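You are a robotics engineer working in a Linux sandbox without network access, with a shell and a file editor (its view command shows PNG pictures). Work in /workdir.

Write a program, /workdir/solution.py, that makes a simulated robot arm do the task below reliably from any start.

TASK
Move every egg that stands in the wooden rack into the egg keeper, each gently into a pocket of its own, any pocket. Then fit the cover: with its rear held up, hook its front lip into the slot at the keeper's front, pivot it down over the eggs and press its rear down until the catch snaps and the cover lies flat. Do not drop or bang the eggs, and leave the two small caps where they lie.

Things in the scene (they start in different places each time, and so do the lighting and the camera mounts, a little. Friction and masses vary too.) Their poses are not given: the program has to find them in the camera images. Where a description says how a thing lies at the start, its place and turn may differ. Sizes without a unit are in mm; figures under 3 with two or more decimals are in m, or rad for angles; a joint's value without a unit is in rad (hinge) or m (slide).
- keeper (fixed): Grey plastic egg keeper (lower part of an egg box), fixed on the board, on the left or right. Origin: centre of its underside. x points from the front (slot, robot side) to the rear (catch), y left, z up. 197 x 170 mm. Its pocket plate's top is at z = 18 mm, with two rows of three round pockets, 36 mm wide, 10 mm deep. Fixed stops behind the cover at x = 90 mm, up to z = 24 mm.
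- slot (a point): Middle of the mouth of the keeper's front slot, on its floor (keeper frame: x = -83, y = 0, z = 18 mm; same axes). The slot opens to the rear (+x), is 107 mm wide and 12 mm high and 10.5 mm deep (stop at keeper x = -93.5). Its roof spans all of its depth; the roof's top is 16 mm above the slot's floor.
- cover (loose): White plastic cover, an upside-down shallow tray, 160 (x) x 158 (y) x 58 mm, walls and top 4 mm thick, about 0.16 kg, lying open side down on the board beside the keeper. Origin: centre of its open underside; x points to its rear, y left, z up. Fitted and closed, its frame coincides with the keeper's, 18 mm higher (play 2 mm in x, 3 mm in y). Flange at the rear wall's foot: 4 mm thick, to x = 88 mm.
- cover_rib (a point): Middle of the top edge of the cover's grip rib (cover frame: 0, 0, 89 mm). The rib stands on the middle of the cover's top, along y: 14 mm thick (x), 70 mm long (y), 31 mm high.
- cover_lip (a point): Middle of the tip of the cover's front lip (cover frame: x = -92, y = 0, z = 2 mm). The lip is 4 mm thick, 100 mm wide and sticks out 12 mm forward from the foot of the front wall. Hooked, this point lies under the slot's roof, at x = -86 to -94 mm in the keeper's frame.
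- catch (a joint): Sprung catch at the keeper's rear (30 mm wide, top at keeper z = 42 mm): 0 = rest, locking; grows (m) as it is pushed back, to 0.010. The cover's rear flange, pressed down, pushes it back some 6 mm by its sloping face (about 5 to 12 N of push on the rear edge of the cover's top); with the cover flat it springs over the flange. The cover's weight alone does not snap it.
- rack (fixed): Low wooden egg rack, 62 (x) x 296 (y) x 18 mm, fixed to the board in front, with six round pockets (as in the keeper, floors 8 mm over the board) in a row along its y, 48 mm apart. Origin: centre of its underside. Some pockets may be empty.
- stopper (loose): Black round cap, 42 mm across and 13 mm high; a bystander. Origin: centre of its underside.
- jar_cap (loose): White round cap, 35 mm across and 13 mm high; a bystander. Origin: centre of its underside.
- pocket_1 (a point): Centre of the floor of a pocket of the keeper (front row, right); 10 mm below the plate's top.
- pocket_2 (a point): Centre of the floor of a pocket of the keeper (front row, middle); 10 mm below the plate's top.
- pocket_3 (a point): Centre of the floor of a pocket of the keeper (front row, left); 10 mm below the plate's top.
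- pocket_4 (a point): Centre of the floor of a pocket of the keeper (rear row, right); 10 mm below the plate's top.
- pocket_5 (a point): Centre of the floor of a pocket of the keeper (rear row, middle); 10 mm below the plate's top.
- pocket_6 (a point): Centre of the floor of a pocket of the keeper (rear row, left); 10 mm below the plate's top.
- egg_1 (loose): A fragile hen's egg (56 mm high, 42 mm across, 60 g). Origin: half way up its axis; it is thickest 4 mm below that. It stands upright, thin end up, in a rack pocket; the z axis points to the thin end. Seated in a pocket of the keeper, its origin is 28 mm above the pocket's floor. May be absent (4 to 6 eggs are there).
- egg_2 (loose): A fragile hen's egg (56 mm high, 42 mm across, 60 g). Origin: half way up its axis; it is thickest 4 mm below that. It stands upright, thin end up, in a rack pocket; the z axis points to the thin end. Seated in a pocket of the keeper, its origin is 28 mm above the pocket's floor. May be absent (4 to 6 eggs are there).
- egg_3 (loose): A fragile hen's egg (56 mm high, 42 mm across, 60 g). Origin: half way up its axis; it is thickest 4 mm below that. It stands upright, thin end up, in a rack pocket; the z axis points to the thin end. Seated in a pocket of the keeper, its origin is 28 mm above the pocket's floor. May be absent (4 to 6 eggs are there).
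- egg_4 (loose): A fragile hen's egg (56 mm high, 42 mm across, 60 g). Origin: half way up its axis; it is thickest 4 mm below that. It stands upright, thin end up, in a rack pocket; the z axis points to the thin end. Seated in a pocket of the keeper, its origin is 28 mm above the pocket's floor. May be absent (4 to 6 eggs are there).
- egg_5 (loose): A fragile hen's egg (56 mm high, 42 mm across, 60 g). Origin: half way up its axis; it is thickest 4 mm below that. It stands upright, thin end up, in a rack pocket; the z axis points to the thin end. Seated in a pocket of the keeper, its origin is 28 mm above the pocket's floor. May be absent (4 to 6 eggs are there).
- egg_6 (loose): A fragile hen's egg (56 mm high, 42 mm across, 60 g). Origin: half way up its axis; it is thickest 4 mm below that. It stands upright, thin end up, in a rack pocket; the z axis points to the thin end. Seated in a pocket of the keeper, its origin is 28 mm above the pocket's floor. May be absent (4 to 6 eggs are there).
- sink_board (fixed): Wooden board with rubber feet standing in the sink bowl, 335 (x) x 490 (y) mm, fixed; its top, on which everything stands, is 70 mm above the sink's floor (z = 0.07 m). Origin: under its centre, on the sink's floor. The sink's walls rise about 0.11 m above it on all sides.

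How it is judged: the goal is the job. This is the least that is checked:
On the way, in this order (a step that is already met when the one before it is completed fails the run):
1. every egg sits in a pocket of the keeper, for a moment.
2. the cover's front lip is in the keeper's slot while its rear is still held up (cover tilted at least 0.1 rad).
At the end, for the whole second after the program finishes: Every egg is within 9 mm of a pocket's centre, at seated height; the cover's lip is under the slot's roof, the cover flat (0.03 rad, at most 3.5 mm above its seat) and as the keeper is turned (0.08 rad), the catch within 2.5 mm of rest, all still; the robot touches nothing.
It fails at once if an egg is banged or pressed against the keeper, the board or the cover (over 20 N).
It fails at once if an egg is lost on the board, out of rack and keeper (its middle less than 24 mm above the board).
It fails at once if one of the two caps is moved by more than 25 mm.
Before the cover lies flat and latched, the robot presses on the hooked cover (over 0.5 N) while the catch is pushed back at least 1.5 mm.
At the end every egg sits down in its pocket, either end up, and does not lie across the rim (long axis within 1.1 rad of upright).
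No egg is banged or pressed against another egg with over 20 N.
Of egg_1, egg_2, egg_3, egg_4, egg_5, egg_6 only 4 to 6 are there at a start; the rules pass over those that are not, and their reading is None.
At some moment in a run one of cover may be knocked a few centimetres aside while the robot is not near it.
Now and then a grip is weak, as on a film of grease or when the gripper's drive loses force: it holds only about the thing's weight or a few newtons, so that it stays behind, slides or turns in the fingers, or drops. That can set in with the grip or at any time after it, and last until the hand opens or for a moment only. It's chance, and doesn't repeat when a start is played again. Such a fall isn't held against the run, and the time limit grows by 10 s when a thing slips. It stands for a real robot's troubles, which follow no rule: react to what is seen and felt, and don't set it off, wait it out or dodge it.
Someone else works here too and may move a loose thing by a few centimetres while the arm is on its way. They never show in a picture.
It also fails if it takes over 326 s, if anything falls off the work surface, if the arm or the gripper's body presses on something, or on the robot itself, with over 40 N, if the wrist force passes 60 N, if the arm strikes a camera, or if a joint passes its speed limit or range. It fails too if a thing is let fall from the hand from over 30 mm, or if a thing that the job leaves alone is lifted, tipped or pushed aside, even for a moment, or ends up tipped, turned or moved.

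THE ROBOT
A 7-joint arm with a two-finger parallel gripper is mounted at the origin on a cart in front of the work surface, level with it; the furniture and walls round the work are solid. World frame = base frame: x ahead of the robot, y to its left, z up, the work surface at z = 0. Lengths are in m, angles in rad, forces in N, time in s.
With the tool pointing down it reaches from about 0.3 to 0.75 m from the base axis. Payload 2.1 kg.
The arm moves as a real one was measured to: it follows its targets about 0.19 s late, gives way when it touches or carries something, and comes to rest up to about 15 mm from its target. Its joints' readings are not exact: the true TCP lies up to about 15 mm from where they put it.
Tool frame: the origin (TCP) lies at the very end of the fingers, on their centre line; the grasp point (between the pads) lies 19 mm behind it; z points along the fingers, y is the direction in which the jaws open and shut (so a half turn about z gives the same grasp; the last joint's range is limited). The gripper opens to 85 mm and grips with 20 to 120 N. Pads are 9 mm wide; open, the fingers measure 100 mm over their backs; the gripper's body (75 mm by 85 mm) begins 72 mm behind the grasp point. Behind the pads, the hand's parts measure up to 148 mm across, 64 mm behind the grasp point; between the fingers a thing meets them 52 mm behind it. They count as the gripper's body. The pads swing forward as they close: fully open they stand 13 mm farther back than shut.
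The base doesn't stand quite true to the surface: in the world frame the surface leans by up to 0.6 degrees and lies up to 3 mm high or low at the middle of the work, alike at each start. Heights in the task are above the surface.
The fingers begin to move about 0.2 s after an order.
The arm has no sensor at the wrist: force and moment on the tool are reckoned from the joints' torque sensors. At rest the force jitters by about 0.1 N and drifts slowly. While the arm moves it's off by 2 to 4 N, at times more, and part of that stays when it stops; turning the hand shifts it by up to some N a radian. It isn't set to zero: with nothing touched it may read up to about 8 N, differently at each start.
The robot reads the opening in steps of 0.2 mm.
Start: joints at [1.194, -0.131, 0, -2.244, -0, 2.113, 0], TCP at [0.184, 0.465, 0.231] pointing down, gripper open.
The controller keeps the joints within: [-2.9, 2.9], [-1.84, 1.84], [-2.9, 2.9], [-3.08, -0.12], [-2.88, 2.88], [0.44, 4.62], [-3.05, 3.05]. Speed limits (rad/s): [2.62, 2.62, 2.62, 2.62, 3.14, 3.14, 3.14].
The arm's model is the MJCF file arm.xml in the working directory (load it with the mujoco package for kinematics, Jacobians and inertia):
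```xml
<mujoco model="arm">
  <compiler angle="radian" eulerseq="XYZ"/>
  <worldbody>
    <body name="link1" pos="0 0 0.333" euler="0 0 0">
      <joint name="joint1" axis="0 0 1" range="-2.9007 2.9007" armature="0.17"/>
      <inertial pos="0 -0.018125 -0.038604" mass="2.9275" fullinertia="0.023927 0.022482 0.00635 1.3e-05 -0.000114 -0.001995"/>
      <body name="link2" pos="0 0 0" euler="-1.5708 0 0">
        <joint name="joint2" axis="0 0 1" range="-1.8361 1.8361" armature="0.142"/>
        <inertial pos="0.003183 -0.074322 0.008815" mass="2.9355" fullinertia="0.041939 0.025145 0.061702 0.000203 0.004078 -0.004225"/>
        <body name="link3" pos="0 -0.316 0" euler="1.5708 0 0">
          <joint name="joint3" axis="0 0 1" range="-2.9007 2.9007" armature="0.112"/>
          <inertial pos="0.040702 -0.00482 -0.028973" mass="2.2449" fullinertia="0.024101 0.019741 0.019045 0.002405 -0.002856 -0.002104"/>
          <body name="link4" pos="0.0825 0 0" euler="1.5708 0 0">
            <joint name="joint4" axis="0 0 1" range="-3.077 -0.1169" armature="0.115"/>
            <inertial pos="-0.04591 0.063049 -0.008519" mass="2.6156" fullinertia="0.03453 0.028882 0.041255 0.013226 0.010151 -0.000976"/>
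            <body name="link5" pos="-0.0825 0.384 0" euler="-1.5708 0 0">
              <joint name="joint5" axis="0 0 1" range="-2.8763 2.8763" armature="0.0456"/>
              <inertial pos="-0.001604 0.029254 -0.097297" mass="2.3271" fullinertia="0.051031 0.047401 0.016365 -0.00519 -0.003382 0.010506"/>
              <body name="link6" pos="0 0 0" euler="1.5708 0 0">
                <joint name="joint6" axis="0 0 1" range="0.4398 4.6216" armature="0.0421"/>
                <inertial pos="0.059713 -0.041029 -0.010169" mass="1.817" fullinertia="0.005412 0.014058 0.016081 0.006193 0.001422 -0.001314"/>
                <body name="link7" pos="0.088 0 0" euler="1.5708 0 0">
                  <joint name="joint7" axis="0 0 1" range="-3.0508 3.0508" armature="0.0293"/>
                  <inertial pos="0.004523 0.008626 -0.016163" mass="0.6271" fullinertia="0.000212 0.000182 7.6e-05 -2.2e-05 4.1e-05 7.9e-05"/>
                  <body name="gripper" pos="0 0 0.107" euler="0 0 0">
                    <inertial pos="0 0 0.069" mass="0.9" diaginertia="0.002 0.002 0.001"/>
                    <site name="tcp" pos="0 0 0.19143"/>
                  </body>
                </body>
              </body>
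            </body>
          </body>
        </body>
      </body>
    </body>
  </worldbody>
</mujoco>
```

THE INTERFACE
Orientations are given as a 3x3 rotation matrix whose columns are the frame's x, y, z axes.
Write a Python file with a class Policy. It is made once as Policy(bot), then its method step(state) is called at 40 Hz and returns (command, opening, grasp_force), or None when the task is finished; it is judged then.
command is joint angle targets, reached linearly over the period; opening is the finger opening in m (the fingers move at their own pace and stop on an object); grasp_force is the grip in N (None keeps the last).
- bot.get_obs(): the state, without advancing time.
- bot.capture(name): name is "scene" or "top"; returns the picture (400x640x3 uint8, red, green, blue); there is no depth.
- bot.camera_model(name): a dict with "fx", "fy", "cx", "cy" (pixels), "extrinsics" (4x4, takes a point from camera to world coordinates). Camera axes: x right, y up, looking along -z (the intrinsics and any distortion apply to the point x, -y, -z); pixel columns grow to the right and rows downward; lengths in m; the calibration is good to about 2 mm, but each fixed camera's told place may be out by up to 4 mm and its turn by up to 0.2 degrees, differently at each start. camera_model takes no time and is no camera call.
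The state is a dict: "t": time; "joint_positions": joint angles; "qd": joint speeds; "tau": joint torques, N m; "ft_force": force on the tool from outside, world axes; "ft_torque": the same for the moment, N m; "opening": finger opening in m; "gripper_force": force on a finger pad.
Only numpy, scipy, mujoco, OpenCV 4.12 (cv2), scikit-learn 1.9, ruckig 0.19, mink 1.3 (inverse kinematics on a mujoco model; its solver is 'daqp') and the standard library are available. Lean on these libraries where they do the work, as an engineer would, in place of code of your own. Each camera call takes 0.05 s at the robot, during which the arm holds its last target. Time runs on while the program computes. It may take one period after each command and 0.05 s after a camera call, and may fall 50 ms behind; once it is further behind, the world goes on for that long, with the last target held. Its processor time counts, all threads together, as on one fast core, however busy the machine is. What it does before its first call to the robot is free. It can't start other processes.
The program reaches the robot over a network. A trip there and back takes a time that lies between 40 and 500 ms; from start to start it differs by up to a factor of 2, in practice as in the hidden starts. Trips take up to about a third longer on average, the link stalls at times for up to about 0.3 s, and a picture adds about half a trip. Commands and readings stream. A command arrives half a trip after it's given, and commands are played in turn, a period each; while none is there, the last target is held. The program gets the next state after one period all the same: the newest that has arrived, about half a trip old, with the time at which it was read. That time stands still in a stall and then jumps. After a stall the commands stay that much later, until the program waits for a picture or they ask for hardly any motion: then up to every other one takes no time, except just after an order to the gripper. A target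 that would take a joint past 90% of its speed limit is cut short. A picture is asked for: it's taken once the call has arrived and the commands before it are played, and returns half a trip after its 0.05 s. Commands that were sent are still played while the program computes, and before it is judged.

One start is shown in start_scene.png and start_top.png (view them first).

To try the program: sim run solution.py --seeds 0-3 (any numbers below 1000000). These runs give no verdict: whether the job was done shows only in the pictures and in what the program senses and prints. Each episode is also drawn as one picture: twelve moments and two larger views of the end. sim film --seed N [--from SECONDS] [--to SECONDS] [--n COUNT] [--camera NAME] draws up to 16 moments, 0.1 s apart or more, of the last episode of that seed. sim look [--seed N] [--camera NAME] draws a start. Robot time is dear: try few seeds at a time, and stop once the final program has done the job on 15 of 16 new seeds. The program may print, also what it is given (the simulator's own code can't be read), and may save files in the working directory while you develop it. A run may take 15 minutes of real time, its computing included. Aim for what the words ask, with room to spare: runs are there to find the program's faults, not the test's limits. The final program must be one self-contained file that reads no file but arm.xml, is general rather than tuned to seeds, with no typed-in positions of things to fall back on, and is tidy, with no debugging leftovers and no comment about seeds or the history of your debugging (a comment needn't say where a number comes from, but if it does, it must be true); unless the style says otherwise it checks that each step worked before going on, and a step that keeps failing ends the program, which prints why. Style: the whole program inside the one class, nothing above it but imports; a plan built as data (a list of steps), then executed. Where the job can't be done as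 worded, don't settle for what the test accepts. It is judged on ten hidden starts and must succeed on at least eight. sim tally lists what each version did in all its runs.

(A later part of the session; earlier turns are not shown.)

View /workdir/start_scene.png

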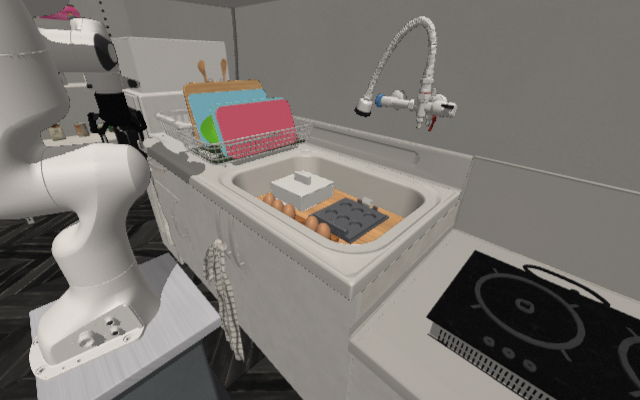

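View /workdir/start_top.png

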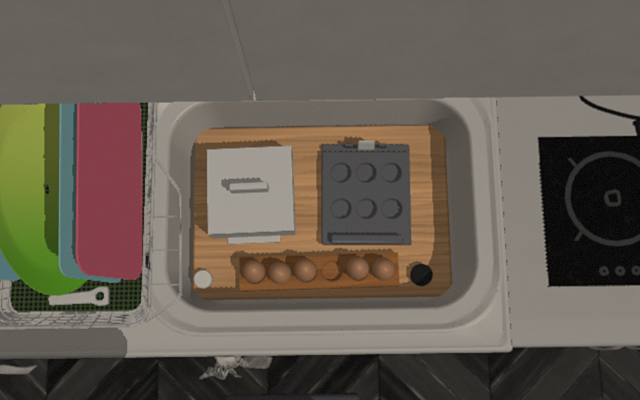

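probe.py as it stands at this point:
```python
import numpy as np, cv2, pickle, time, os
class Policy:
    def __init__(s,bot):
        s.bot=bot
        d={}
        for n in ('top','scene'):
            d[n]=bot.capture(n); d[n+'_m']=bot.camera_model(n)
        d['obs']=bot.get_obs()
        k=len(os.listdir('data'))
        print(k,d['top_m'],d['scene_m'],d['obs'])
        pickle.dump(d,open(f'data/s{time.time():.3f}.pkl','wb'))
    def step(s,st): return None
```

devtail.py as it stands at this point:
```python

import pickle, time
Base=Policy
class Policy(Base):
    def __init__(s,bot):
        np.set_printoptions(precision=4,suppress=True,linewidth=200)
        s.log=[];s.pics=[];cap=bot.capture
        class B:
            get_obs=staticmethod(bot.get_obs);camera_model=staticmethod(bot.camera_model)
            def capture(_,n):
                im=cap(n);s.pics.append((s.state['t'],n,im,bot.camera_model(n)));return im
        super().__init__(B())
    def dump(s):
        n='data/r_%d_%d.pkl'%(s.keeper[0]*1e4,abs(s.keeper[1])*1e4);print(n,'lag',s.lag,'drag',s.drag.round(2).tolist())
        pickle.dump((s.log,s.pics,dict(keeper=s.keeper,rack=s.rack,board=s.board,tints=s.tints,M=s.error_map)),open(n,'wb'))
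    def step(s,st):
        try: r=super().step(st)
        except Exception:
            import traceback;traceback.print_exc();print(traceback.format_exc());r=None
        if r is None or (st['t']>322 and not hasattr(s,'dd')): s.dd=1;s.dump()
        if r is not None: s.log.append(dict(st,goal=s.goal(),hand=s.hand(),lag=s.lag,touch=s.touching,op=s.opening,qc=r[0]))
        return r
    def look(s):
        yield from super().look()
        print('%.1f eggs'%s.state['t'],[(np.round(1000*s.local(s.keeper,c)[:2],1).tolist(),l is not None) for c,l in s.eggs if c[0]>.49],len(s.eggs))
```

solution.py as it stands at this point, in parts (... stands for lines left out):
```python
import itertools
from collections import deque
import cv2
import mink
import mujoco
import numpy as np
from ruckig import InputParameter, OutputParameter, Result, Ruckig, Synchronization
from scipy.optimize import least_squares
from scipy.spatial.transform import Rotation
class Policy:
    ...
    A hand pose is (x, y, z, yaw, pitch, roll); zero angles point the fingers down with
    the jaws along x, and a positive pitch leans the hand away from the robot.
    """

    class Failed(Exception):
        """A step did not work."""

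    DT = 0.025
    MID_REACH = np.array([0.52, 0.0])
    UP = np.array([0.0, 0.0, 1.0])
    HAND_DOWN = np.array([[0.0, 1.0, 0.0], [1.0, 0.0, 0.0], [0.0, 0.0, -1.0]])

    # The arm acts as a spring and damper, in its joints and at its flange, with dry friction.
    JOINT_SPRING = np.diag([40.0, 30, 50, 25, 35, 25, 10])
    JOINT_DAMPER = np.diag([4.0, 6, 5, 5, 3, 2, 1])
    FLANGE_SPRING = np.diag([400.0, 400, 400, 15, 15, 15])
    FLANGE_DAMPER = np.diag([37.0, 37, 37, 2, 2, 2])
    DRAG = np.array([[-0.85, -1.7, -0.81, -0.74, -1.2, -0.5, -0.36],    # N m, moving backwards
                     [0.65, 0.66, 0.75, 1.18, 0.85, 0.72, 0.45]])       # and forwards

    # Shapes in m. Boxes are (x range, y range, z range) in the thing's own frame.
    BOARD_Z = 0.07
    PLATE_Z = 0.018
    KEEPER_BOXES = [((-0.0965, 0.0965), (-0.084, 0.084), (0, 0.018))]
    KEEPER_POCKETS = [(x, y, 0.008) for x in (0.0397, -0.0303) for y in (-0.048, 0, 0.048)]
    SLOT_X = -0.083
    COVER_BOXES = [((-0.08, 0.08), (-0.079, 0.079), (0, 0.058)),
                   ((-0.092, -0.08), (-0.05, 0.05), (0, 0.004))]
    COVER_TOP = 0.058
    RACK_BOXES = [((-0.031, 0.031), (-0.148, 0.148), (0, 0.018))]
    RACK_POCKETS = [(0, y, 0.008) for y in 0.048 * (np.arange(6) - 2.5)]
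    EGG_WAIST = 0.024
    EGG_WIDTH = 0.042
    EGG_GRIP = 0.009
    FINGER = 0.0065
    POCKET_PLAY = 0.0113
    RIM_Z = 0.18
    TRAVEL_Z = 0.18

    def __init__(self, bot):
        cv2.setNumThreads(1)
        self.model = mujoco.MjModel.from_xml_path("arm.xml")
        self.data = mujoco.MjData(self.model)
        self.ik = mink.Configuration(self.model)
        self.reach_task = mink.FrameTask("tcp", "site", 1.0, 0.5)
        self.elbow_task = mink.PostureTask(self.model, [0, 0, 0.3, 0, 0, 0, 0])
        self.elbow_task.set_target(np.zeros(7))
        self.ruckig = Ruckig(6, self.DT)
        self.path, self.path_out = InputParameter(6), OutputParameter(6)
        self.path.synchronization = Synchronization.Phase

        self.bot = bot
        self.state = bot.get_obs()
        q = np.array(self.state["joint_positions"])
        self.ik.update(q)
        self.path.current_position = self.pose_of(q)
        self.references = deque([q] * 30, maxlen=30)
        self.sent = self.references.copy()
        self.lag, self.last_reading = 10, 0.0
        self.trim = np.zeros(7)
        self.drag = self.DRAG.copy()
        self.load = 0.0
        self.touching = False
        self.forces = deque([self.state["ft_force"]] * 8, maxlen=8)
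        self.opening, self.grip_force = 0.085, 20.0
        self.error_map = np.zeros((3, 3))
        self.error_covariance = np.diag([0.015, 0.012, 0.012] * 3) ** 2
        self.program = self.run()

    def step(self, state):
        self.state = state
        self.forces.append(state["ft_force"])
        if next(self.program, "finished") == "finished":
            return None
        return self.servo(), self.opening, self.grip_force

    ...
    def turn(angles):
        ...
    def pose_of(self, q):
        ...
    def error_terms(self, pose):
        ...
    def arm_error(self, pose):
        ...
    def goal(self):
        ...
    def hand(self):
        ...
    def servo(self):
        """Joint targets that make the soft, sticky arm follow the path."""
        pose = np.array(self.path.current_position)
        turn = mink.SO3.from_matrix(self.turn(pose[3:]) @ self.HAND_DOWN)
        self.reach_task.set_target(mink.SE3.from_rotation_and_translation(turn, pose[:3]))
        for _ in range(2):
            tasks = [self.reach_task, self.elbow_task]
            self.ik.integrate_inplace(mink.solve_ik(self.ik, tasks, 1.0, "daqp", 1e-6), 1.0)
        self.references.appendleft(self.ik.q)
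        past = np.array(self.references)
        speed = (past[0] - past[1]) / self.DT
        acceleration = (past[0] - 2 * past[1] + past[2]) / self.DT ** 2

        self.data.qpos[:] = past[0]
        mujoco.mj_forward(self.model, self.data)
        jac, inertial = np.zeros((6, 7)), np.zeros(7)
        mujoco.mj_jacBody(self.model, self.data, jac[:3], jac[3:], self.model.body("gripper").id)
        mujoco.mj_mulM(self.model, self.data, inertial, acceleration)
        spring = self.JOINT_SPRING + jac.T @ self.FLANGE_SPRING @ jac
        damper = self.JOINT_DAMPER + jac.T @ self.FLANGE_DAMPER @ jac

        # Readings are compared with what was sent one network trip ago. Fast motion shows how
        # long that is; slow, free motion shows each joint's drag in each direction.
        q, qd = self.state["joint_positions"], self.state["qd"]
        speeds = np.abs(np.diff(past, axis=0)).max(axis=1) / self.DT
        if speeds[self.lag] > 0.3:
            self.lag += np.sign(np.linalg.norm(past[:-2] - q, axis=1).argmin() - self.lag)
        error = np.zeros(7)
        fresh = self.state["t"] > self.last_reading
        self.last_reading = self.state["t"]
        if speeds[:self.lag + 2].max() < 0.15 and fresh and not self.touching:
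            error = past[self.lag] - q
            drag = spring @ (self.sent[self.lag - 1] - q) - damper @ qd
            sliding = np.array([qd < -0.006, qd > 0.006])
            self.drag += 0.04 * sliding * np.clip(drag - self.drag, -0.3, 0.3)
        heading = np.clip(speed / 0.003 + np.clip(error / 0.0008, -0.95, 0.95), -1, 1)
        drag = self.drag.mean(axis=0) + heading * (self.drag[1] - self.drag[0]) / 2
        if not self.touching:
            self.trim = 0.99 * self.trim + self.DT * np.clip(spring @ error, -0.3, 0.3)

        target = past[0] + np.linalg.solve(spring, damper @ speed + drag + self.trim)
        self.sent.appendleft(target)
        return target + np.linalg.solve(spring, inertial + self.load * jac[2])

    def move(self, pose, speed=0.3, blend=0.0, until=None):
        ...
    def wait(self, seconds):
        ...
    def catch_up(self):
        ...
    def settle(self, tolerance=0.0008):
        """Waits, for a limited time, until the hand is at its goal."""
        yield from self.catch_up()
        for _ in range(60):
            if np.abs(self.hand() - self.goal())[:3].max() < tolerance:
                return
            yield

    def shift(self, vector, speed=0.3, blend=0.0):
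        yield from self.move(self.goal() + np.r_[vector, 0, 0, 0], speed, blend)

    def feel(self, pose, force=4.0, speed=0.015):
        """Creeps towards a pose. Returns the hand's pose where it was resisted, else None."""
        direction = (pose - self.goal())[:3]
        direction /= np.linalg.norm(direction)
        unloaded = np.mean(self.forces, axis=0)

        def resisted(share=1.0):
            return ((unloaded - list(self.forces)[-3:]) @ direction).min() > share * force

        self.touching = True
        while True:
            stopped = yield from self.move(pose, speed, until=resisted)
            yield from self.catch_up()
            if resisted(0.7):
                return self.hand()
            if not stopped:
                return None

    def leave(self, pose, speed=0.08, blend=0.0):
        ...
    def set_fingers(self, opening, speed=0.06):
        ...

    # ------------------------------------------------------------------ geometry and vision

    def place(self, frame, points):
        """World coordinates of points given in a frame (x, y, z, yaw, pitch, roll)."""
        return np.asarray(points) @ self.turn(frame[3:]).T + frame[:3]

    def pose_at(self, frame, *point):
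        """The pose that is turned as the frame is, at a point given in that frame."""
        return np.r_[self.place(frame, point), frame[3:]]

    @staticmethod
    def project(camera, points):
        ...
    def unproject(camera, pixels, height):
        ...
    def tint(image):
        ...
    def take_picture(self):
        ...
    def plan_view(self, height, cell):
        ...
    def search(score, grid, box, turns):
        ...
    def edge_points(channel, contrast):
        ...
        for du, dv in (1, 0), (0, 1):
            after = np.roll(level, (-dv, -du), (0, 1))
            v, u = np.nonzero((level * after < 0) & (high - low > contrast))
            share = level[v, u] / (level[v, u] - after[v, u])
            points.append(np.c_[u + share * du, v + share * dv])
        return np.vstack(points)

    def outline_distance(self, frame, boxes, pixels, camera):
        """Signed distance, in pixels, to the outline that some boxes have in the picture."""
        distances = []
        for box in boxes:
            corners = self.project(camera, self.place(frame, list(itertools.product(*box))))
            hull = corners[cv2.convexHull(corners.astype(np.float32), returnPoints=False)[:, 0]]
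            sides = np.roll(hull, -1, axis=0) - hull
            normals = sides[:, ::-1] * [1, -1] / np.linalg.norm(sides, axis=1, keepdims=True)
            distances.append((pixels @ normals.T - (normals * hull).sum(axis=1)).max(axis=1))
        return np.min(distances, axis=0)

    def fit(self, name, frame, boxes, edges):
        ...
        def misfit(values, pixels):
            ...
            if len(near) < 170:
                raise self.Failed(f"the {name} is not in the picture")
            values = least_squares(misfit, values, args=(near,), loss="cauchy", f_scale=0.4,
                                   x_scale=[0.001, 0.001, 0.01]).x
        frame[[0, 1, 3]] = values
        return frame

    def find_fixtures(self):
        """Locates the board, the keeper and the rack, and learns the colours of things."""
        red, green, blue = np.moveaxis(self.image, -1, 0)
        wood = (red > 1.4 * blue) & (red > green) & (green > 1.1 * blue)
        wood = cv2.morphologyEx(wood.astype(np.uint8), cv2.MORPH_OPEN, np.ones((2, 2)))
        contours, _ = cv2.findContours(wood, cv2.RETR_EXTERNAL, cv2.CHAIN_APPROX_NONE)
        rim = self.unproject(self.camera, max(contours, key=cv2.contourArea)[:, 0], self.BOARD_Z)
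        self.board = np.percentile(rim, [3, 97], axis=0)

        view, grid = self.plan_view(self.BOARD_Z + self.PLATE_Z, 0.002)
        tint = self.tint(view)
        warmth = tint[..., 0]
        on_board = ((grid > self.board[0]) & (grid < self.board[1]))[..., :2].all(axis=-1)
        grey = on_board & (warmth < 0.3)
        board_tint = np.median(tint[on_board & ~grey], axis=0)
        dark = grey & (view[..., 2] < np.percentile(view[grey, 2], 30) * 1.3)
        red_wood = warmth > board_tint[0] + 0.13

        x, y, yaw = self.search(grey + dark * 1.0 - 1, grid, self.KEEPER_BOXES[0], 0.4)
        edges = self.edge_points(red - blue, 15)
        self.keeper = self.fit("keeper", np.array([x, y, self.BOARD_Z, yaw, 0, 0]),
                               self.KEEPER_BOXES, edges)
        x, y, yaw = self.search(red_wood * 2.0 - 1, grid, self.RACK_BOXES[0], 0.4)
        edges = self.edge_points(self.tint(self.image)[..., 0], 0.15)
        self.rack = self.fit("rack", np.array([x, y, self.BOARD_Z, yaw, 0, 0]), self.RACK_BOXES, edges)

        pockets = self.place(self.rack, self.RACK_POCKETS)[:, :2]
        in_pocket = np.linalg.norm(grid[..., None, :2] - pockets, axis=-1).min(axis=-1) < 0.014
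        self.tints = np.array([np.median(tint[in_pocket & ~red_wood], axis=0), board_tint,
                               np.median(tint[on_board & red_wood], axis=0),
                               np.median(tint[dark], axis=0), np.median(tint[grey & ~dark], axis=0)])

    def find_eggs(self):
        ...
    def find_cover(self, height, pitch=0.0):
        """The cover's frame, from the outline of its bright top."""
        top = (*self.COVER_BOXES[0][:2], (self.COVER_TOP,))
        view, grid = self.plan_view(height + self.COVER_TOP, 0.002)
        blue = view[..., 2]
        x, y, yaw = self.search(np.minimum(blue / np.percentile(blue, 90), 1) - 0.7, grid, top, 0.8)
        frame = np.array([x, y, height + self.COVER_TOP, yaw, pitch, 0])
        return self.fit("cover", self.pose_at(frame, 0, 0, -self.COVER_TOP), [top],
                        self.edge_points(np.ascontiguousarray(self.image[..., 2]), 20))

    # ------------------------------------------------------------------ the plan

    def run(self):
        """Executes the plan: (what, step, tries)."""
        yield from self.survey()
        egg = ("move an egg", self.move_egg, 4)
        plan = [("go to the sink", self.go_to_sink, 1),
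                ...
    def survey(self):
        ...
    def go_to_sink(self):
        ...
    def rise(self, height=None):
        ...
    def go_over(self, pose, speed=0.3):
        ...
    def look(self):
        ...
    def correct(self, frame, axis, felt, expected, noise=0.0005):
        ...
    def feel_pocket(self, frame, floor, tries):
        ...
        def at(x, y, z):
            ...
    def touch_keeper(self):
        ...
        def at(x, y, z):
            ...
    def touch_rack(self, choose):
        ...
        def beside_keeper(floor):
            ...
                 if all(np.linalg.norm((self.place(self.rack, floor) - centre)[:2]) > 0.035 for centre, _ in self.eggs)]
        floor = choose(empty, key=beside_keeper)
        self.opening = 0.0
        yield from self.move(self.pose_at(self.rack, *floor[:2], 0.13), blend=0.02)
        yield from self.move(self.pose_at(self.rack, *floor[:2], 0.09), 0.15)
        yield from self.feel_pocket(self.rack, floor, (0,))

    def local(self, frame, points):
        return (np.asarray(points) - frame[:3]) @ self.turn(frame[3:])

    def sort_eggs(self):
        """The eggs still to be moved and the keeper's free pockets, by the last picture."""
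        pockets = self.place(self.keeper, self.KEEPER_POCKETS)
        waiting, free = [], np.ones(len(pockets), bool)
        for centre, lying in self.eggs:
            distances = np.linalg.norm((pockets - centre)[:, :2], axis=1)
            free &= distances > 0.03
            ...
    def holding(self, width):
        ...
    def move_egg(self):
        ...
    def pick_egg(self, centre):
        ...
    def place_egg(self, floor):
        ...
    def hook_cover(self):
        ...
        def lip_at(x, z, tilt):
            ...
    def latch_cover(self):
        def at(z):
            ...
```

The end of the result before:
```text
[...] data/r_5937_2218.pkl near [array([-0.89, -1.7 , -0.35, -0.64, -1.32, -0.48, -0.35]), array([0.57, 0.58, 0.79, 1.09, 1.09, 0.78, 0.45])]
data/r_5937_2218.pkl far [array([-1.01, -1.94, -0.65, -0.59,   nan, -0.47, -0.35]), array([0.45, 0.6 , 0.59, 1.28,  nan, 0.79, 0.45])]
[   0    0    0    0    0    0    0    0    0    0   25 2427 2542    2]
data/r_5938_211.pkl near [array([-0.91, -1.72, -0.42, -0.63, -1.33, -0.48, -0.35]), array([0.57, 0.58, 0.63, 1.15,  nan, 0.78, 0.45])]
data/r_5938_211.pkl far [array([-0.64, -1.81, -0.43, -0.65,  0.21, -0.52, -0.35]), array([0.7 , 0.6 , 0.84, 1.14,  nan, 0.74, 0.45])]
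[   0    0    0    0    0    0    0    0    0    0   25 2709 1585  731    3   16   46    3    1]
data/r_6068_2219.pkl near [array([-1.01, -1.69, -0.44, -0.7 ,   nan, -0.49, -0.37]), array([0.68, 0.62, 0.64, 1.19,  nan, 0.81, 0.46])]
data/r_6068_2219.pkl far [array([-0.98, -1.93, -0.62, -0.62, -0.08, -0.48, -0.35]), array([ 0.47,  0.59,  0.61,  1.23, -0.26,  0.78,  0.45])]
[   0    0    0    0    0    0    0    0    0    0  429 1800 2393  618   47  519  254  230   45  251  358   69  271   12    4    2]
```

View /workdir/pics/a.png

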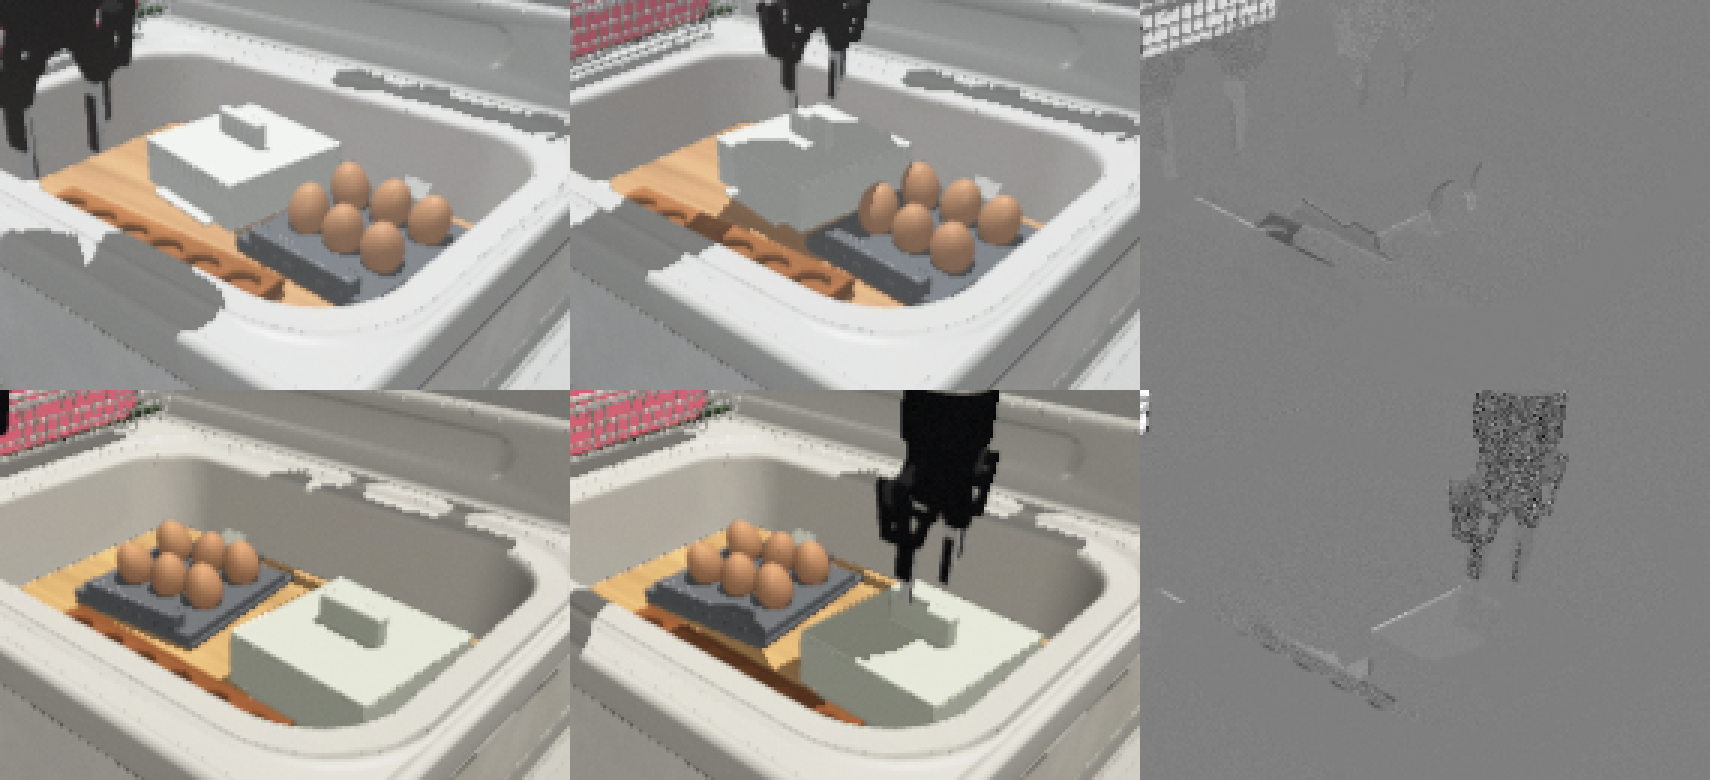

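```bash
cd /workdir; python - <<'E'
s=open('solution.py').read()
def rep(a,b):
    global s
    assert a in s,a
    s=s.replace(a,b)
def between(a,b,new):
    global s
    i=s.index(a);j=s.index(b,i) if b else len(s);s=s[:i]+new+s[j:]
between("    DT = 0.025","    def __init__",'''    DT = 0.025
    UP = np.array([0.0, 0.0, 1.0, 0.0, 0.0, 0.0])
    HAND_DOWN = np.array([[0.0, 1.0, 0.0], [1.0, 0.0, 0.0], [0.0, 0.0, -1.0]])

    # The arm acts as a spring and damper, in its joints and at its flange, with dry friction.
    JOINT_SPRING = np.diag([40.0, 30, 50, 25, 35, 25, 10])
    JOINT_DAMPER = np.diag([4.0, 6, 5, 5, 3, 2, 1])
    FLANGE_SPRING = np.diag([400.0, 400, 400, 15, 15, 15])
    FLANGE_DAMPER = np.diag([37.0, 37, 37, 2, 2, 2])
    FRICTION = np.array([0.75, 1.18, 0.63, 0.91, 1.1, 0.62, 0.4])
    TORQUE_BIAS = np.array([-0.12, -0.59, 0.07, 0.26, -0.12, 0.13, 0.05])

    # The arm's readings less camera coordinates are taken to be linear over the board:
    # rows x, y, z; columns constant, per m of x and per m of y from MID_REACH.
    MID_REACH = np.array([0.52, 0.0])
    USUAL_ERROR = np.array([[0.0, 0.008, 0.005], [0.0, 0.0, 0.009], [0.003, 0.016, -0.009]])
    ERROR_SPREAD = np.array([0.015, 0.01, 0.01] * 3)

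    # Lengths in m. Boxes are (x range, y range, z range) in the thing's own frame.
    BOARD_Z = 0.07
    RIM_Z = 0.18
    TRAVEL_Z = 0.18             # the fingertips' height at which a held egg clears everything
    KEEPER_BOX = ((-0.0965, 0.0965), (-0.084, 0.084), (0, 0.018))       # as the camera sees it
    KEEPER_POCKETS = [(x, y, 0.008) for x in (0.0397, -0.0303) for y in (-0.048, 0, 0.048)]
    PLATE_Z = 0.018
    SLOT_X = -0.083
    RACK_BOX = ((-0.031, 0.031), (-0.148, 0.148), (0, 0.018))
    RACK_POCKETS = [(0, y, 0.008) for y in 0.048 * (np.arange(6) - 2.5)]
    COVER_BOX = ((-0.08, 0.08), (-0.079, 0.079), (0, 0.058))
    COVER_TOP = 0.058
    LIP = np.array([-0.092, 0, 0])                  # the underside of the lip's tip
    RIB_GRIP = np.array([0, 0, 0.063])              # the fingertips when they hold the rib
    RIB_WIDTH = 0.014
    LIP_CLEAR_X = -0.077        # the lip misses the slot's roof, the front wall misses the eggs
    HOOK_TILT = 0.22
    EGG_WAIST = 0.024           # height of an egg's thickest part
    EGG_WIDTH = 0.042
    EGG_GRIP = 0.009            # how far the fingertips reach below the waist
    FINGER = 0.0065             # thickness of a fingertip
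    POCKET_PLAY = 0.0113        # travel of the shut fingers from a pocket's centre to its wall

''')
between("        self.references = deque","        self.program",'''        self.references = deque([q] * 48, maxlen=48)
        self.lag = 11                   # periods from a command to the reading that shows it
        self.trim = np.zeros(7)
        self.load = 0.0                 # weight in the hand, N
        self.touching = False
        self.forces = deque([self.state["ft_force"]] * 8, maxlen=8)
        self.opening, self.grip_force = 0.085, 20.0
        self.error_map = self.USUAL_ERROR.copy()
        self.error_covariance = np.diag(self.ERROR_SPREAD ** 2)

        self.image = self.camera = self.tints = None
        self.board = self.keeper = self.rack = self.cover_rest = None
        self.eggs, self.egg_count = [], 0
''')
between("        # Readings are compared","    def move(",'''        # Readings are compared with the reference of one network trip ago. Fast motion shows
        # how long that is; only slow, free motion is corrected by feedback.
        q = self.state["joint_positions"]
        speeds = np.abs(np.diff(past, axis=0)).max(axis=1) / self.DT
        error = np.zeros(7)
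        if not self.touching:
            if speeds[self.lag] > 0.3:
                self.lag += np.sign(np.linalg.norm(past[:-2] - q, axis=1).argmin() - self.lag)
            if speeds[:self.lag + 2].max() < 0.15:
                error = past[self.lag] - q
            self.trim = 0.99 * self.trim + self.DT * np.clip(spring @ error, -0.3, 0.3)
        heading = np.clip(speed / 0.003 + np.clip(error / 0.0008, -0.95, 0.95), -1, 1)
        torque = (inertial + damper @ speed + self.TORQUE_BIAS + self.FRICTION * heading
                  + self.load * jac[2] + self.trim)
        return past[0] + np.linalg.solve(spring, torque)

''')
between("    def shift(","    def feel(","")
between("    def outline_distance(","    def find_fixtures",'''    def outline_distance(self, camera, frame, box, pixels):
        """Signed distance, in pixels, to the outline that a box has in a camera's picture."""
        corners = self.project(camera, self.place(frame, list(itertools.product(*box))))
        hull = corners[cv2.convexHull(corners.astype(np.float32), returnPoints=False)[:, 0]]
        sides = np.roll(hull, -1, axis=0) - hull
        normals = sides[:, ::-1] * [1, -1] / np.linalg.norm(sides, axis=1, keepdims=True)
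        return (pixels @ normals.T - (normals * hull).sum(axis=1)).max(axis=1)

    def fit(self, name, guess, box, edges):
        """Refines a frame's x, y and yaw so that the box's outline lies on the edge points."""
        def framed(values):
            return np.r_[values[:2], guess[2], values[2], guess[4:]]

        def misfit(values, pixels):
            return self.outline_distance(self.camera, framed(values), box, pixels)

        values = np.take(guess, [0, 1, 3])
        for gate in 3.0, 1.5, 1.0:
            near = edges[np.abs(misfit(values, edges)) < gate]
            if len(near) < 170:
                raise self.Failed(f"the {name} was not found in the picture")
            values = least_squares(misfit, values, args=(near,), loss="cauchy", f_scale=0.4,
                                   x_scale=[0.001, 0.001, 0.01]).x
        return framed(values)

''')
between("        x, y, yaw = self.search(grey","        pockets = self.place(self.rack",'''        x, y, yaw = self.search(grey + dark * 1.0 - 1, grid, self.KEEPER_BOX, 0.4)
        self.keeper = self.fit("keeper", [x, y, self.BOARD_Z, yaw, 0, 0], self.KEEPER_BOX,
                               self.edge_points(red - blue, 15))
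        x, y, yaw = self.search(red_wood * 2.0 - 1, grid, self.RACK_BOX, 0.4)
        self.rack = self.fit("rack", [x, y, self.BOARD_Z, yaw, 0, 0], self.RACK_BOX,
                             self.edge_points(self.tint(self.image)[..., 0], 0.15))

''')
rep("self.COVER_BOXES[0][:2]","self.COVER_BOX[:2]")
rep("-self.COVER_TOP), [top],","-self.COVER_TOP), top,")
rep("    def pose_at(",'''    def local(self, frame, points):
        """Coordinates in a frame of points given in the world."""
        return (np.asarray(points) - frame[:3]) @ self.turn(frame[3:])

    def pose_at(''')
between("    # ------------------------------------------------------------------ the plan",None,'''    def cover_has_moved(self, cover, before):
        """Whether wood and plastic have changed places round the cover since a scene picture."""
        pictures = np.array([before, self.bot.capture("scene")], np.float32)
        warmth = self.tint(pictures)[..., 0]
        changed = (np.abs(warmth[1] - warmth[0]) > 0.35) & (pictures[..., 0].min(axis=0) > 45)
        pixels = np.argwhere(cv2.erode(changed.astype(np.uint8), np.ones((2, 2))))[:, ::-1]
        distances = self.outline_distance(self.bot.camera_model("scene"), cover, self.COVER_BOX, pixels)
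        return np.count_nonzero(distances < 10) > 8

    # ------------------------------------------------------------------ the plan

    def make_plan(self):
        """The job as a list of (what, action, tries)."""
        egg = ("move an egg", self.move_egg, 4)
        return [("go to the sink", self.go_to_sink, 1),
                ("touch the keeper", self.touch_keeper, 2),
                egg,
                ("touch the rack's near end", lambda: self.touch_rack(min), 2),
                *[egg] * (self.egg_count - 2),
                ("touch the rack's far end", lambda: self.touch_rack(max), 2),
                egg,
                ("hook the cover", self.hook_cover, 4),
                ("latch the cover", self.latch_cover, 3)]

    def run(self):
        if not (yield from self.attempt("survey the board", self.survey, 3)):
            return
        for planned in self.make_plan():
            if not (yield from self.attempt(*planned, recover=self.let_go_and_look)):
                return
        print(f"Done: {self.egg_count} eggs are in the keeper and the cover is latched.")

    def attempt(self, what, action, tries, recover=tuple):
        for _ in range(tries):
            try:
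                yield from action()
                return True
            except self.Failed as reason:
                print(f"{self.state['t']:.0f} s: could not {what}: {reason}.")
                yield from recover()
        print(f"Giving up: could not {what} in {tries} tries.")
        return False

    # ------------------------------------------------------------------ looking

    def survey(self):
        yield from self.wait(0.1)
        self.take_picture()
        self.find_fixtures()
        self.cover_rest = self.find_cover(self.BOARD_Z)
        self.eggs = self.find_eggs()
        self.egg_count = len(self.eggs)
        if not 4 <= self.egg_count <= 6:
            raise self.Failed(f"{self.egg_count} eggs were seen")

    def go_to_sink(self):
        """Swings round on a tight arc, clear of what stands on the counter."""
        start = self.goal()
        for bearing in np.arctan2(start[1], start[0]) * np.array([0.85, 0.5, 0.15]):
            pose = np.array([0.36 * np.cos(bearing), 0.36 * np.sin(bearing), 0.33, -bearing, 0, 0])
            yield from self.move(pose, blend=0.08)

    def rise(self, height=TRAVEL_Z):
        pose = self.goal()
        pose[2] = max(pose[2], height)
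        yield from self.leave(pose, 0.15, blend=0.015)

    def look(self):
        """Draws the arm back over the sink's rim and takes a picture of the board."""
        yield from self.rise(self.RIM_Z + 0.03)
        y = np.clip(self.goal()[1], -0.15, 0.0)
        yield from self.move(np.array([self.board[0, 0] - 0.085, y, self.RIM_Z + 0.07, 0, 0, 0]))
        self.take_picture()
        self.eggs = self.find_eggs()

    def let_go_and_look(self):
        """Steps fail with nothing held aloft; whatever is between the fingers is left behind."""
        self.load = 0.0
        if self.opening > 0:
            yield from self.set_fingers(max(self.opening, 0.054))
        yield from self.look()

    # ------------------------------------------------------------------ calibration by touch

    def correct(self, frame, axis, felt, expected, noise=0.0005):
        """Kalman update of the error map from a felt pose's known coordinate in a frame."""
        if felt is None:
            raise self.Failed("nothing was felt where something should be")
        row = np.kron(self.turn(frame[3:])[:, axis], self.error_terms(felt))
        variance = row @ self.error_covariance @ row + noise ** 2
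        surprise = self.local(frame, felt[:3])[axis] - expected
        if abs(surprise) > 3 * np.sqrt(variance) + 0.002:
            print(f"Ignoring a touch {1000 * surprise:.0f} mm from where it was expected.")
            return
        gain = self.error_covariance @ row / variance
        self.error_map += gain.reshape(3, 3) * surprise
        self.error_covariance -= np.outer(gain, row @ self.error_covariance)

    def feel_pocket(self, frame, floor, sidesteps):
        """Feels a pocket's floor and wall with shut fingers."""
        def at(x, y, z):
            return self.pose_at(frame, *np.add(floor, [x, y, z]))

        def probe(start, end):
            yield from self.leave(start)
            yield from self.settle(0.002)
            return (yield from self.feel(end))

        for y in sidesteps:
            felt = yield from probe(at(0.002, y, 0.017), at(0.002, y, -0.016))
            if felt is not None and felt[2] < at(0, 0, 0.0055)[2]:
                break
        else:
            raise self.Failed("the fingers found no pocket")
        self.correct(frame, 2, felt, floor[2])
        sides = []
        for side in 1, -1:
            felt = yield from probe(at(0, y, 0.003), at(0, y + side * 0.04, 0.003))
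            if felt is None:
                raise self.Failed("the pocket's wall was not felt")
            sides.append(felt)
            y = self.local(frame, felt[:3])[1] - floor[1] - 0.016
        self.correct(frame, 1, np.mean(sides, axis=0), floor[1])
        felt = yield from probe(at(0.002, 0, 0.003), at(0.035, 0, 0.003))
        self.correct(frame, 0, felt, floor[0] + self.POCKET_PLAY)
        yield from self.leave(at(0.002, 0, 0.003))
        yield from self.rise()

    def touch_keeper(self):
        """Feels the keeper's plate and slot, which places the hand well enough to feel a pocket."""
        def at(x, y, z):
            return self.pose_at(self.keeper, x, y, self.PLATE_Z + z)

        self.opening = 0.0
        land = np.mean(self.KEEPER_POCKETS[1:3] + self.KEEPER_POCKETS[4:], axis=0)[:2]
        yield from self.move(at(*land, 0.12), blend=0.02)
        yield from self.move(at(*land, 0.025), 0.15)
        yield from self.settle(0.002)
        self.correct(self.keeper, 2, (yield from self.feel(at(*land, -0.028))), self.PLATE_Z)
        yield from self.leave(at(*land, 0.007))
        yield from self.move(at(-0.052, 0, 0.007), 0.1)
        yield from self.settle(0.002)
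        felt = yield from self.feel(at(-0.108, 0, 0.007))
        self.correct(self.keeper, 0, felt, self.SLOT_X + self.FINGER, noise=0.001)
        yield from self.feel_pocket(self.keeper, self.KEEPER_POCKETS[4], (0, 0.012, -0.012))

    def touch_rack(self, choose):
        """Feels the empty rack pocket that is nearest to (min) or farthest from (max) the keeper."""
        def from_keeper(floor):
            return abs(self.place(self.rack, floor)[1] - self.keeper[1])

        floor = choose(self.empty_pockets(self.rack, self.RACK_POCKETS), key=from_keeper)
        self.opening = 0.0
        yield from self.move(self.pose_at(self.rack, *floor[:2], 0.13), blend=0.02)
        yield from self.move(self.pose_at(self.rack, *floor[:2], 0.06), 0.15, blend=0.01)
        yield from self.feel_pocket(self.rack, floor, (0,))

    # ------------------------------------------------------------------ eggs

    def empty_pockets(self, frame, floors):
        centres = np.reshape([centre for centre, _ in self.eggs], (-1, 3))
        empty = [floor for floor in floors
                 if np.all(np.linalg.norm((self.local(frame, centres) - floor)[:, :2], axis=1) > 0.033)]
        return empty

    def loose_eggs(self):
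        """The eggs of the last picture that do not sit in a pocket of the keeper."""
        floors = self.place(self.keeper, self.KEEPER_POCKETS)
        return [(centre, lying) for centre, lying in self.eggs
                if lying is not None or np.linalg.norm((floors - centre)[:, :2], axis=1).min() > 0.007]

    def seated_count(self):
        return len(self.eggs) - len(self.loose_eggs())

    def check_grip(self, name, width):
        if self.state["opening"] < width - 0.006:
            raise self.Failed(f"the {name} is not in the fingers")

    def move_egg(self):
        """Brings one more egg into the keeper; those nearest to it go first, to the rear row."""
        seated = self.seated_count()
        if seated == self.egg_count:
            return
        if not self.loose_eggs():
            raise self.Failed("an egg is out of sight")
        centre, lying = min(self.loose_eggs(), key=lambda egg: abs(egg[0][1] - self.keeper[1]))
        if lying is not None:
            raise self.Failed("an egg is lying on its side")
        self.eggs = [egg for egg in self.eggs if egg[0] is not centre]
        floor = self.empty_pockets(self.keeper, self.KEEPER_POCKETS)[0]
        # Close to the sink's front wall the hand leans away from it.
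        lean = np.clip((0.058 - (centre[0] - self.board[0, 0])) / 0.075, 0, 0.28)
        yield from self.pick_egg(np.r_[centre, self.rack[3], lean, 0])
        yield from self.place_egg(self.pose_at(self.keeper, *floor) + self.EGG_WAIST * self.UP)
        yield from self.look()
        if self.seated_count() <= seated:
            raise self.Failed("the egg does not sit in its pocket")

    def pick_egg(self, waist):
        self.opening, self.grip_force = 0.058, 25.0
        yield from self.move(self.pose_at(waist, 0, 0, 0.11), blend=0.03)
        yield from self.move(self.pose_at(waist, 0, 0, 0.032), 0.2)
        yield from self.settle(0.0015)
        yield from self.move(self.pose_at(waist, 0, 0, -self.EGG_GRIP), 0.05)
        yield from self.settle()
        self.touching = True
        yield from self.set_fingers(0.03, 0.04)
        self.check_grip("egg", self.EGG_WIDTH)
        self.load = 0.6
        yield from self.leave(self.goal() + 0.02 * self.UP, 0.05, blend=0.005)
        yield from self.rise()

    def place_egg(self, waist):
        seat = self.pose_at(waist, 0, 0, -self.EGG_GRIP)
        yield from self.move(np.r_[seat[:2], self.TRAVEL_Z, seat[3:]], 0.25, blend=0.015)
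        self.check_grip("egg", self.EGG_WIDTH)
        yield from self.move(seat + 0.016 * self.UP, 0.12)
        yield from self.settle()
        self.check_grip("egg", self.EGG_WIDTH)
        yield from self.feel(seat - 0.002 * self.UP, speed=0.012)
        self.load = 0.0
        yield from self.set_fingers(0.054, 0.04)
        yield from self.leave(self.pose_at(waist, 0, 0, 0.036), blend=0.015)

    # ------------------------------------------------------------------ cover

    def lip_at(self, x, z, tilt=HOOK_TILT):
        """The hand's pose that has the held cover's lip at keeper x, and z over the plate."""
        lip = self.pose_at(self.keeper, x, 0, self.PLATE_Z + z) - [0, 0, 0, 0, tilt, 0]
        return self.pose_at(lip, *(self.RIB_GRIP - self.LIP))

    def lip_of(self, pose):
        """Where the held cover's lip is, over the keeper's plate, with the hand at a pose."""
        return self.local(self.keeper, self.place(pose, self.LIP - self.RIB_GRIP)) - [0, 0, self.PLATE_Z]

    def hook_cover(self):
        while self.seated_count() < self.egg_count and self.loose_eggs():
            yield from self.move_egg()
        cover = self.find_cover(self.BOARD_Z)
        if abs(self.local(self.keeper, cover[:3])[1]) < 0.15:
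            yield from self.clear_keeper()
            cover = self.find_cover(self.BOARD_Z)
        if self.seated_count() < self.egg_count:
            raise self.Failed("not every egg sits in the keeper")

        self.cover_rest = yield from self.grip_cover(cover)
        yield from self.leave(self.goal() + 0.09 * self.UP, blend=0.01)
        self.check_grip("cover", self.RIB_WIDTH)
        yield from self.move(self.lip_at(self.LIP_CLEAR_X, 0.062), 0.15)
        yield from self.settle()
        try:
            yield from self.insert_lip()
        except self.Failed:
            yield from self.put_cover_back()
            raise
        self.load = 0.0
        yield from self.set_fingers(0.04)
        yield from self.look()
        self.check_cover_place(tilt=0.06)

    def grip_cover(self, cover):
        """Takes hold of the rib, looking again if the cover moves meanwhile. Returns its frame."""
        self.opening, self.grip_force = 0.05, 60.0
        for looks_left in 2, 1, 0:
            before = self.bot.capture("scene")
            yield from self.move(self.pose_at(cover, 0, 0, 0.15), blend=0.02)
            yield from self.move(self.pose_at(cover, 0, 0, 0.1), 0.15)
            yield from self.settle(0.0015)
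            if not (looks_left and self.cover_has_moved(cover, before)):
                break
            yield from self.look()
            cover = self.find_cover(cover[2])
        grip = self.pose_at(cover, *self.RIB_GRIP)
        felt = yield from self.feel(grip, force=4.0, speed=0.025)
        if felt is not None and cover[2] == self.BOARD_Z:
            raise self.Failed("the fingers met something on their way to the rib")
        yield from self.leave(grip if felt is None else felt + 0.004 * self.UP)
        yield from self.settle()
        self.touching = True
        yield from self.set_fingers(0.002)
        self.check_grip("cover", self.RIB_WIDTH)
        self.load = 1.6
        return cover

    def insert_lip(self):
        """Sets the lip on the plate, slides it into the slot and lowers the rear onto the catch."""
        self.check_grip("cover", self.RIB_WIDTH)
        for z, speed in (0.012, 0.02), (-0.012, 0.012):
            felt = yield from self.feel(self.lip_at(self.LIP_CLEAR_X, z), force=2.5, speed=speed)
            if felt is not None:
                break
            self.touching = False
            yield from self.settle()
        self.check_grip("cover", self.RIB_WIDTH)
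        if felt is None or abs(floor := self.lip_of(felt)[2]) > 0.005:
            raise self.Failed("the cover did not come down on the keeper's plate")
        yield from self.leave(self.lip_at(self.LIP_CLEAR_X, floor + 0.002), 0.03)
        yield from self.settle()
        felt = yield from self.feel(self.lip_at(-0.102, floor + 0.002), speed=0.012)
        self.check_grip("cover", self.RIB_WIDTH)
        if self.lip_of(self.hand())[0] > -0.0885:
            raise self.Failed("the lip did not go into the slot")
        x = self.lip_of(self.hand())[0]
        yield from self.move(self.lip_at(x, floor), 0.03)
        yield from self.feel(self.lip_at(x, floor, 0.04), speed=0.012)
        yield from self.move(self.hand(), 0.03)

    def put_cover_back(self):
        """Takes the held cover off the keeper and sets it down where it lay before."""
        self.check_grip("cover", self.RIB_WIDTH)
        x, y, z = self.lip_of(self.hand())
        if x < self.LIP_CLEAR_X and abs(y) < 0.01 and z < 0.012:
            yield from self.move(self.lip_at(x, z + 0.001), 0.03)
            yield from self.move(self.lip_at(self.LIP_CLEAR_X, z + 0.001), 0.03)
        rest = self.pose_at(self.cover_rest, *self.RIB_GRIP)
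        height = rest[2] + 0.11
        yield from self.leave(np.r_[self.goal()[:2], height, self.goal()[3:]], 0.05, blend=0.005)
        yield from self.move(np.r_[rest[:2], height, rest[3:]], 0.15)
        self.check_grip("cover", self.RIB_WIDTH)
        yield from self.move(rest + 0.035 * self.UP, 0.08)
        yield from self.settle(0.002)
        yield from self.feel(rest - 0.01 * self.UP, force=4.0, speed=0.02)
        self.load = 0.0
        yield from self.set_fingers(0.05)

    def clear_keeper(self):
        """Takes off a cover that lies on the keeper without being hooked."""
        yield from self.grip_cover(self.find_cover(self.BOARD_Z + self.PLATE_Z + 0.01))
        yield from self.put_cover_back()
        yield from self.look()

    def check_cover_place(self, tilt):
        """Checks in the last picture that the cover lies on the keeper with its lip in the slot."""
        cover = self.find_cover(self.BOARD_Z + self.PLATE_Z - self.LIP[0] * tilt, -tilt)
        x, y, _ = self.local(self.keeper, self.place(cover, self.LIP))
        if not -0.096 < x < -0.0875 or abs(y) > 0.005 or abs(cover[3] - self.keeper[3]) > 0.06:
            raise self.Failed("the cover does not lie with its lip in the slot")

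    def latch_cover(self):
        """Presses on the cover's rear, harder by stages, and feels whether it stays down."""
        def at(x, z):
            return self.pose_at(self.keeper, x, 0, self.PLATE_Z + self.COVER_TOP + z)

        x = 0.068
        self.opening = 0.0
        yield from self.move(at(x, 0.06), blend=0.015)
        yield from self.move(at(x, 0.022), 0.1)
        yield from self.settle()
        # The loaded hand gives way rearwards, so the push is aimed a little forwards.
        for force in 10.0, 3.0, 3.0, 3.0:
            yield from self.feel(at(x - 0.018, -0.06), force)
            if self.hand()[2] < at(x, 0.002)[2]:
                break
        yield from self.leave(at(x, 0.016), 0.05)
        yield from self.settle(0.002)
        felt = yield from self.feel(at(x, -0.012), force=2.0, speed=0.012)
        if felt is None or felt[2] > at(x, 0.003)[2]:
            raise self.Failed("the cover's rear did not stay down")
        yield from self.look()
        self.check_cover_place(tilt=0.0)
''')
rep("def feel(self, pose, force=4.0,","def feel(self, pose, force=3.0,")
rep('''        empty = [floor for floor in floors
                 if np.all(np.linalg.norm((self.local(frame, centres) - floor)[:, :2], axis=1) > 0.033)]
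        return empty
''','''        centres = self.local(frame, centres)[:, :2]
        return [floor for floor in floors if np.all(np.linalg.norm(centres - floor[:2], axis=1) > 0.033)]
''')
open('solution.py','w').write(s)
d=open('devtail.py').read().replace(",'drag',s.drag.round(2).tolist()",",'M',(s.error_map.ravel()*1000).round(1)")
d=d[:d.index("    def look(s)")]+'''    def feel(s,pose,*a,**k):
        r=yield from super().feel(pose,*a,**k)
        if s.load>1: print('  %.1f feel lip'%s.state['t'],r is not None,(1000*s.lip_of(s.hand())).round(1),s.hand()[4].round(3))
        elif s.hand()[2]>.14: print('  %.1f press'%s.state['t'],r is not None,(1000*s.local(s.keeper,s.hand()[:3])-[0,0,76]).round(1),s.state['ft_force'].round(1))
        return r
    def hook_cover(s):
        print('%.1f eggs'%s.state['t'],[np.round(1000*s.local(s.keeper,c)[:2],1).tolist() for c,l in s.eggs])
        yield from super().hook_cover()
    def cover_has_moved(s,*a):
        r=super().cover_has_moved(*a)
        if r: print('  cover moved',s.state['t'])
        return r
    def check_cover_place(s,tilt):
        c=s.find_cover(s.BOARD_Z+s.PLATE_Z-s.LIP[0]*tilt,-tilt);print('  seen lip',(1000*s.local(s.keeper,s.place(c,s.LIP))).round(1),round(c[3]-s.keeper[3],3))
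        super().check_cover_place(tilt)
'''
open('devtail.py','w').write(d)
E
cat solution.py devtail.py > dev.py; time sim run dev.py --seeds 1,4,5,6
```

```text
seed 1: ran (188.14 s, 3.26 s of it while the program computed)
  peaks (forces smoothed over 0.04 s; joint_speed as a share of its limit): {'wrist_N': 21.56, 'joint_speed': 0.6}; upsets: ['cover knocked at 37.8 s']
  printed:
    142.6 eggs [[41.3, 49.3], [-31.4, 48.5], [-28.4, -46.8], [41.5, -46.7], [-30.8, -1.1], [41.1, 0.5]]
      157.4 feel lip False [-77.7  -0.9  11.3] -0.218
      160.4 feel lip True [-76.6  -1.1  -2.2] -0.222
      163.9 feel lip False [-93.5  -0.3   1.6] -0.237
      166.9 feel lip True [-94.7   0.5   2. ] -0.043
      seen lip [-92.5  -0.   18.1] 0.002
      177.2 press True [66.7  0.3  8.1] [-2.7  0.4  9.2]
      179.5 press True [64.7  0.4 -0.5] [-1.   0.5 16.3]
      183.3 press True [68.1  0.   0.3] [0.1 0.2 1.3]
      seen lip [-92.6  -0.1  18. ] 0.002
    Done: 6 eggs are in the keeper and the cover is latched.
    data/r_5854_62.pkl lag 12 M [ 8.  14.4  4.9 -6.8  6.2 10.1  4.5 18.1 -9.7]
seed 4: ran (172.98 s, 2.94 s of it while the program computed)
  peaks (forces smoothed over 0.04 s; joint_speed as a share of its limit): {'wrist_N': 23.15, 'joint_speed': 0.6}
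  printed:
    128.1 eggs [[40.9, -47.7], [41.1, 0.7], [-29.7, -47.2], [-29.9, -1.5], [38.6, 47.9]]
      142.7 feel lip False [-78.4  -1.   11.4] -0.217
      145.1 feel lip True [-76.9   0.4  -1.5] -0.221
      148.5 feel lip True [-93.8   0.5   1.4] -0.235
      151.0 feel lip True [-94.7   1.    0.4] -0.072
      seen lip [-93.6   1.8  18.1] -0.001
      160.9 press True [68.2  0.9  8.3] [-1.5  0.5  8.5]
      162.4 press True [68.2  0.8  7.9] [-1.8  0.9 12.4]
      164.4 press True [65.5  1.  -0.5] [-0.7  1.5 15.9]
      168.4 press True [68.1  0.4  0.3] [-2.9 -0.3  2. ]
      seen lip [-93.2   1.6  18. ] 0.0
    Done: 5 eggs are in the keeper and the cover is latched.
    data/r_5937_2112.pkl lag 11 M [  9.2  11.    2.   -2.9 -13.4  11.8   4.4  17.8 -10.4]
seed 5: ran (156.42 s, 3.32 s of it while the program computed)
  peaks (forces smoothed over 0.04 s; joint_speed as a share of its limit): {'wrist_N': 22.38, 'joint_speed': 0.6}; upsets: ['cover knocked at 20.6 s']
  printed:
    110.5 eggs [[41.2, -43.9], [41.5, -1.3], [38.8, 48.0], [-31.5, -46.5]]
      125.7 feel lip False [-77.5   0.9  11.3] -0.218
      128.1 feel lip True [-76.5  -0.   -2.1] -0.222
      131.4 feel lip True [-93.2  -0.2   1.4] -0.238
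      134.0 feel lip True [-94.   -1.2   0.3] -0.055
      seen lip [-93.2  -2.6  18.1] 0.002
      143.6 press True [66.4 -0.7  8.3] [-2.2 -1.9  8.8]
      144.9 press True [66.7 -0.7  7.9] [-2.  -1.5 11.9]
      147.6 press True [64.8 -0.8 -0.4] [-0.8 -2.2 16.4]
      151.9 press True [68.4 -0.5  0.3] [-1.5 -2.1  2.1]
      seen lip [-93.5  -2.4  18. ] 0.001
    Done: 4 eggs are in the keeper and the cover is latched.
    data/r_5873_119.pkl lag 10 M [ 6.  11.8  2.3 -1.8 11.  10.5  4.5 17.8 -9.5]
seed 6: ran (175.85 s, 2.92 s of it while the program computed)
  peaks (forces smoothed over 0.04 s; joint_speed as a share of its limit): {'wrist_N': 16.48, 'joint_speed': 0.6}; upsets: ['cover knocked at 9.4 s']
  printed:
    129.9 eggs [[-30.6, -50.2], [39.2, -2.5], [41.0, -48.0], [-28.4, 1.8], [39.5, 47.4]]
      144.9 feel lip False [-78.4  -1.2  11.4] -0.216
      147.8 feel lip True [-76.5  -0.   -1.9] -0.222
      151.4 feel lip True [-93.8   0.1   1.5] -0.235
      154.4 feel lip True [-95.    0.6   2. ] -0.043
      seen lip [-93.2   1.1  18.1] 0.0
      164.7 press True [66.4  0.8  8.1] [-2.9  3.4  9.6]
      167.3 press True [65.   0.7 -0.3] [-0.8  3.1 12.6]
      171.0 press True [68.1 -0.   0.2] [-1.9  2.6  1.8]
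      seen lip [-93.4   0.9  18. ] -0.001
    Done: 5 eggs are in the keeper and the cover is latched.
    data/r_6002_1735.pkl lag 13 M [  4.    6.8   8.1  -0.9  -9.2  10.1   4.5  18.1 -10. ]
seed 1 drawn, picture: /workdir/pics/film_21_1.png
seed 4 drawn, picture: /workdir/pics/film_21_4.png
seed 5 drawn, picture: /workdir/pics/film_21_5.png
seed 6 drawn, picture: /workdir/pics/film_21_6.png
4 run

real	13m46.237s
user	0m0.036s
sys	0m0.009s
```

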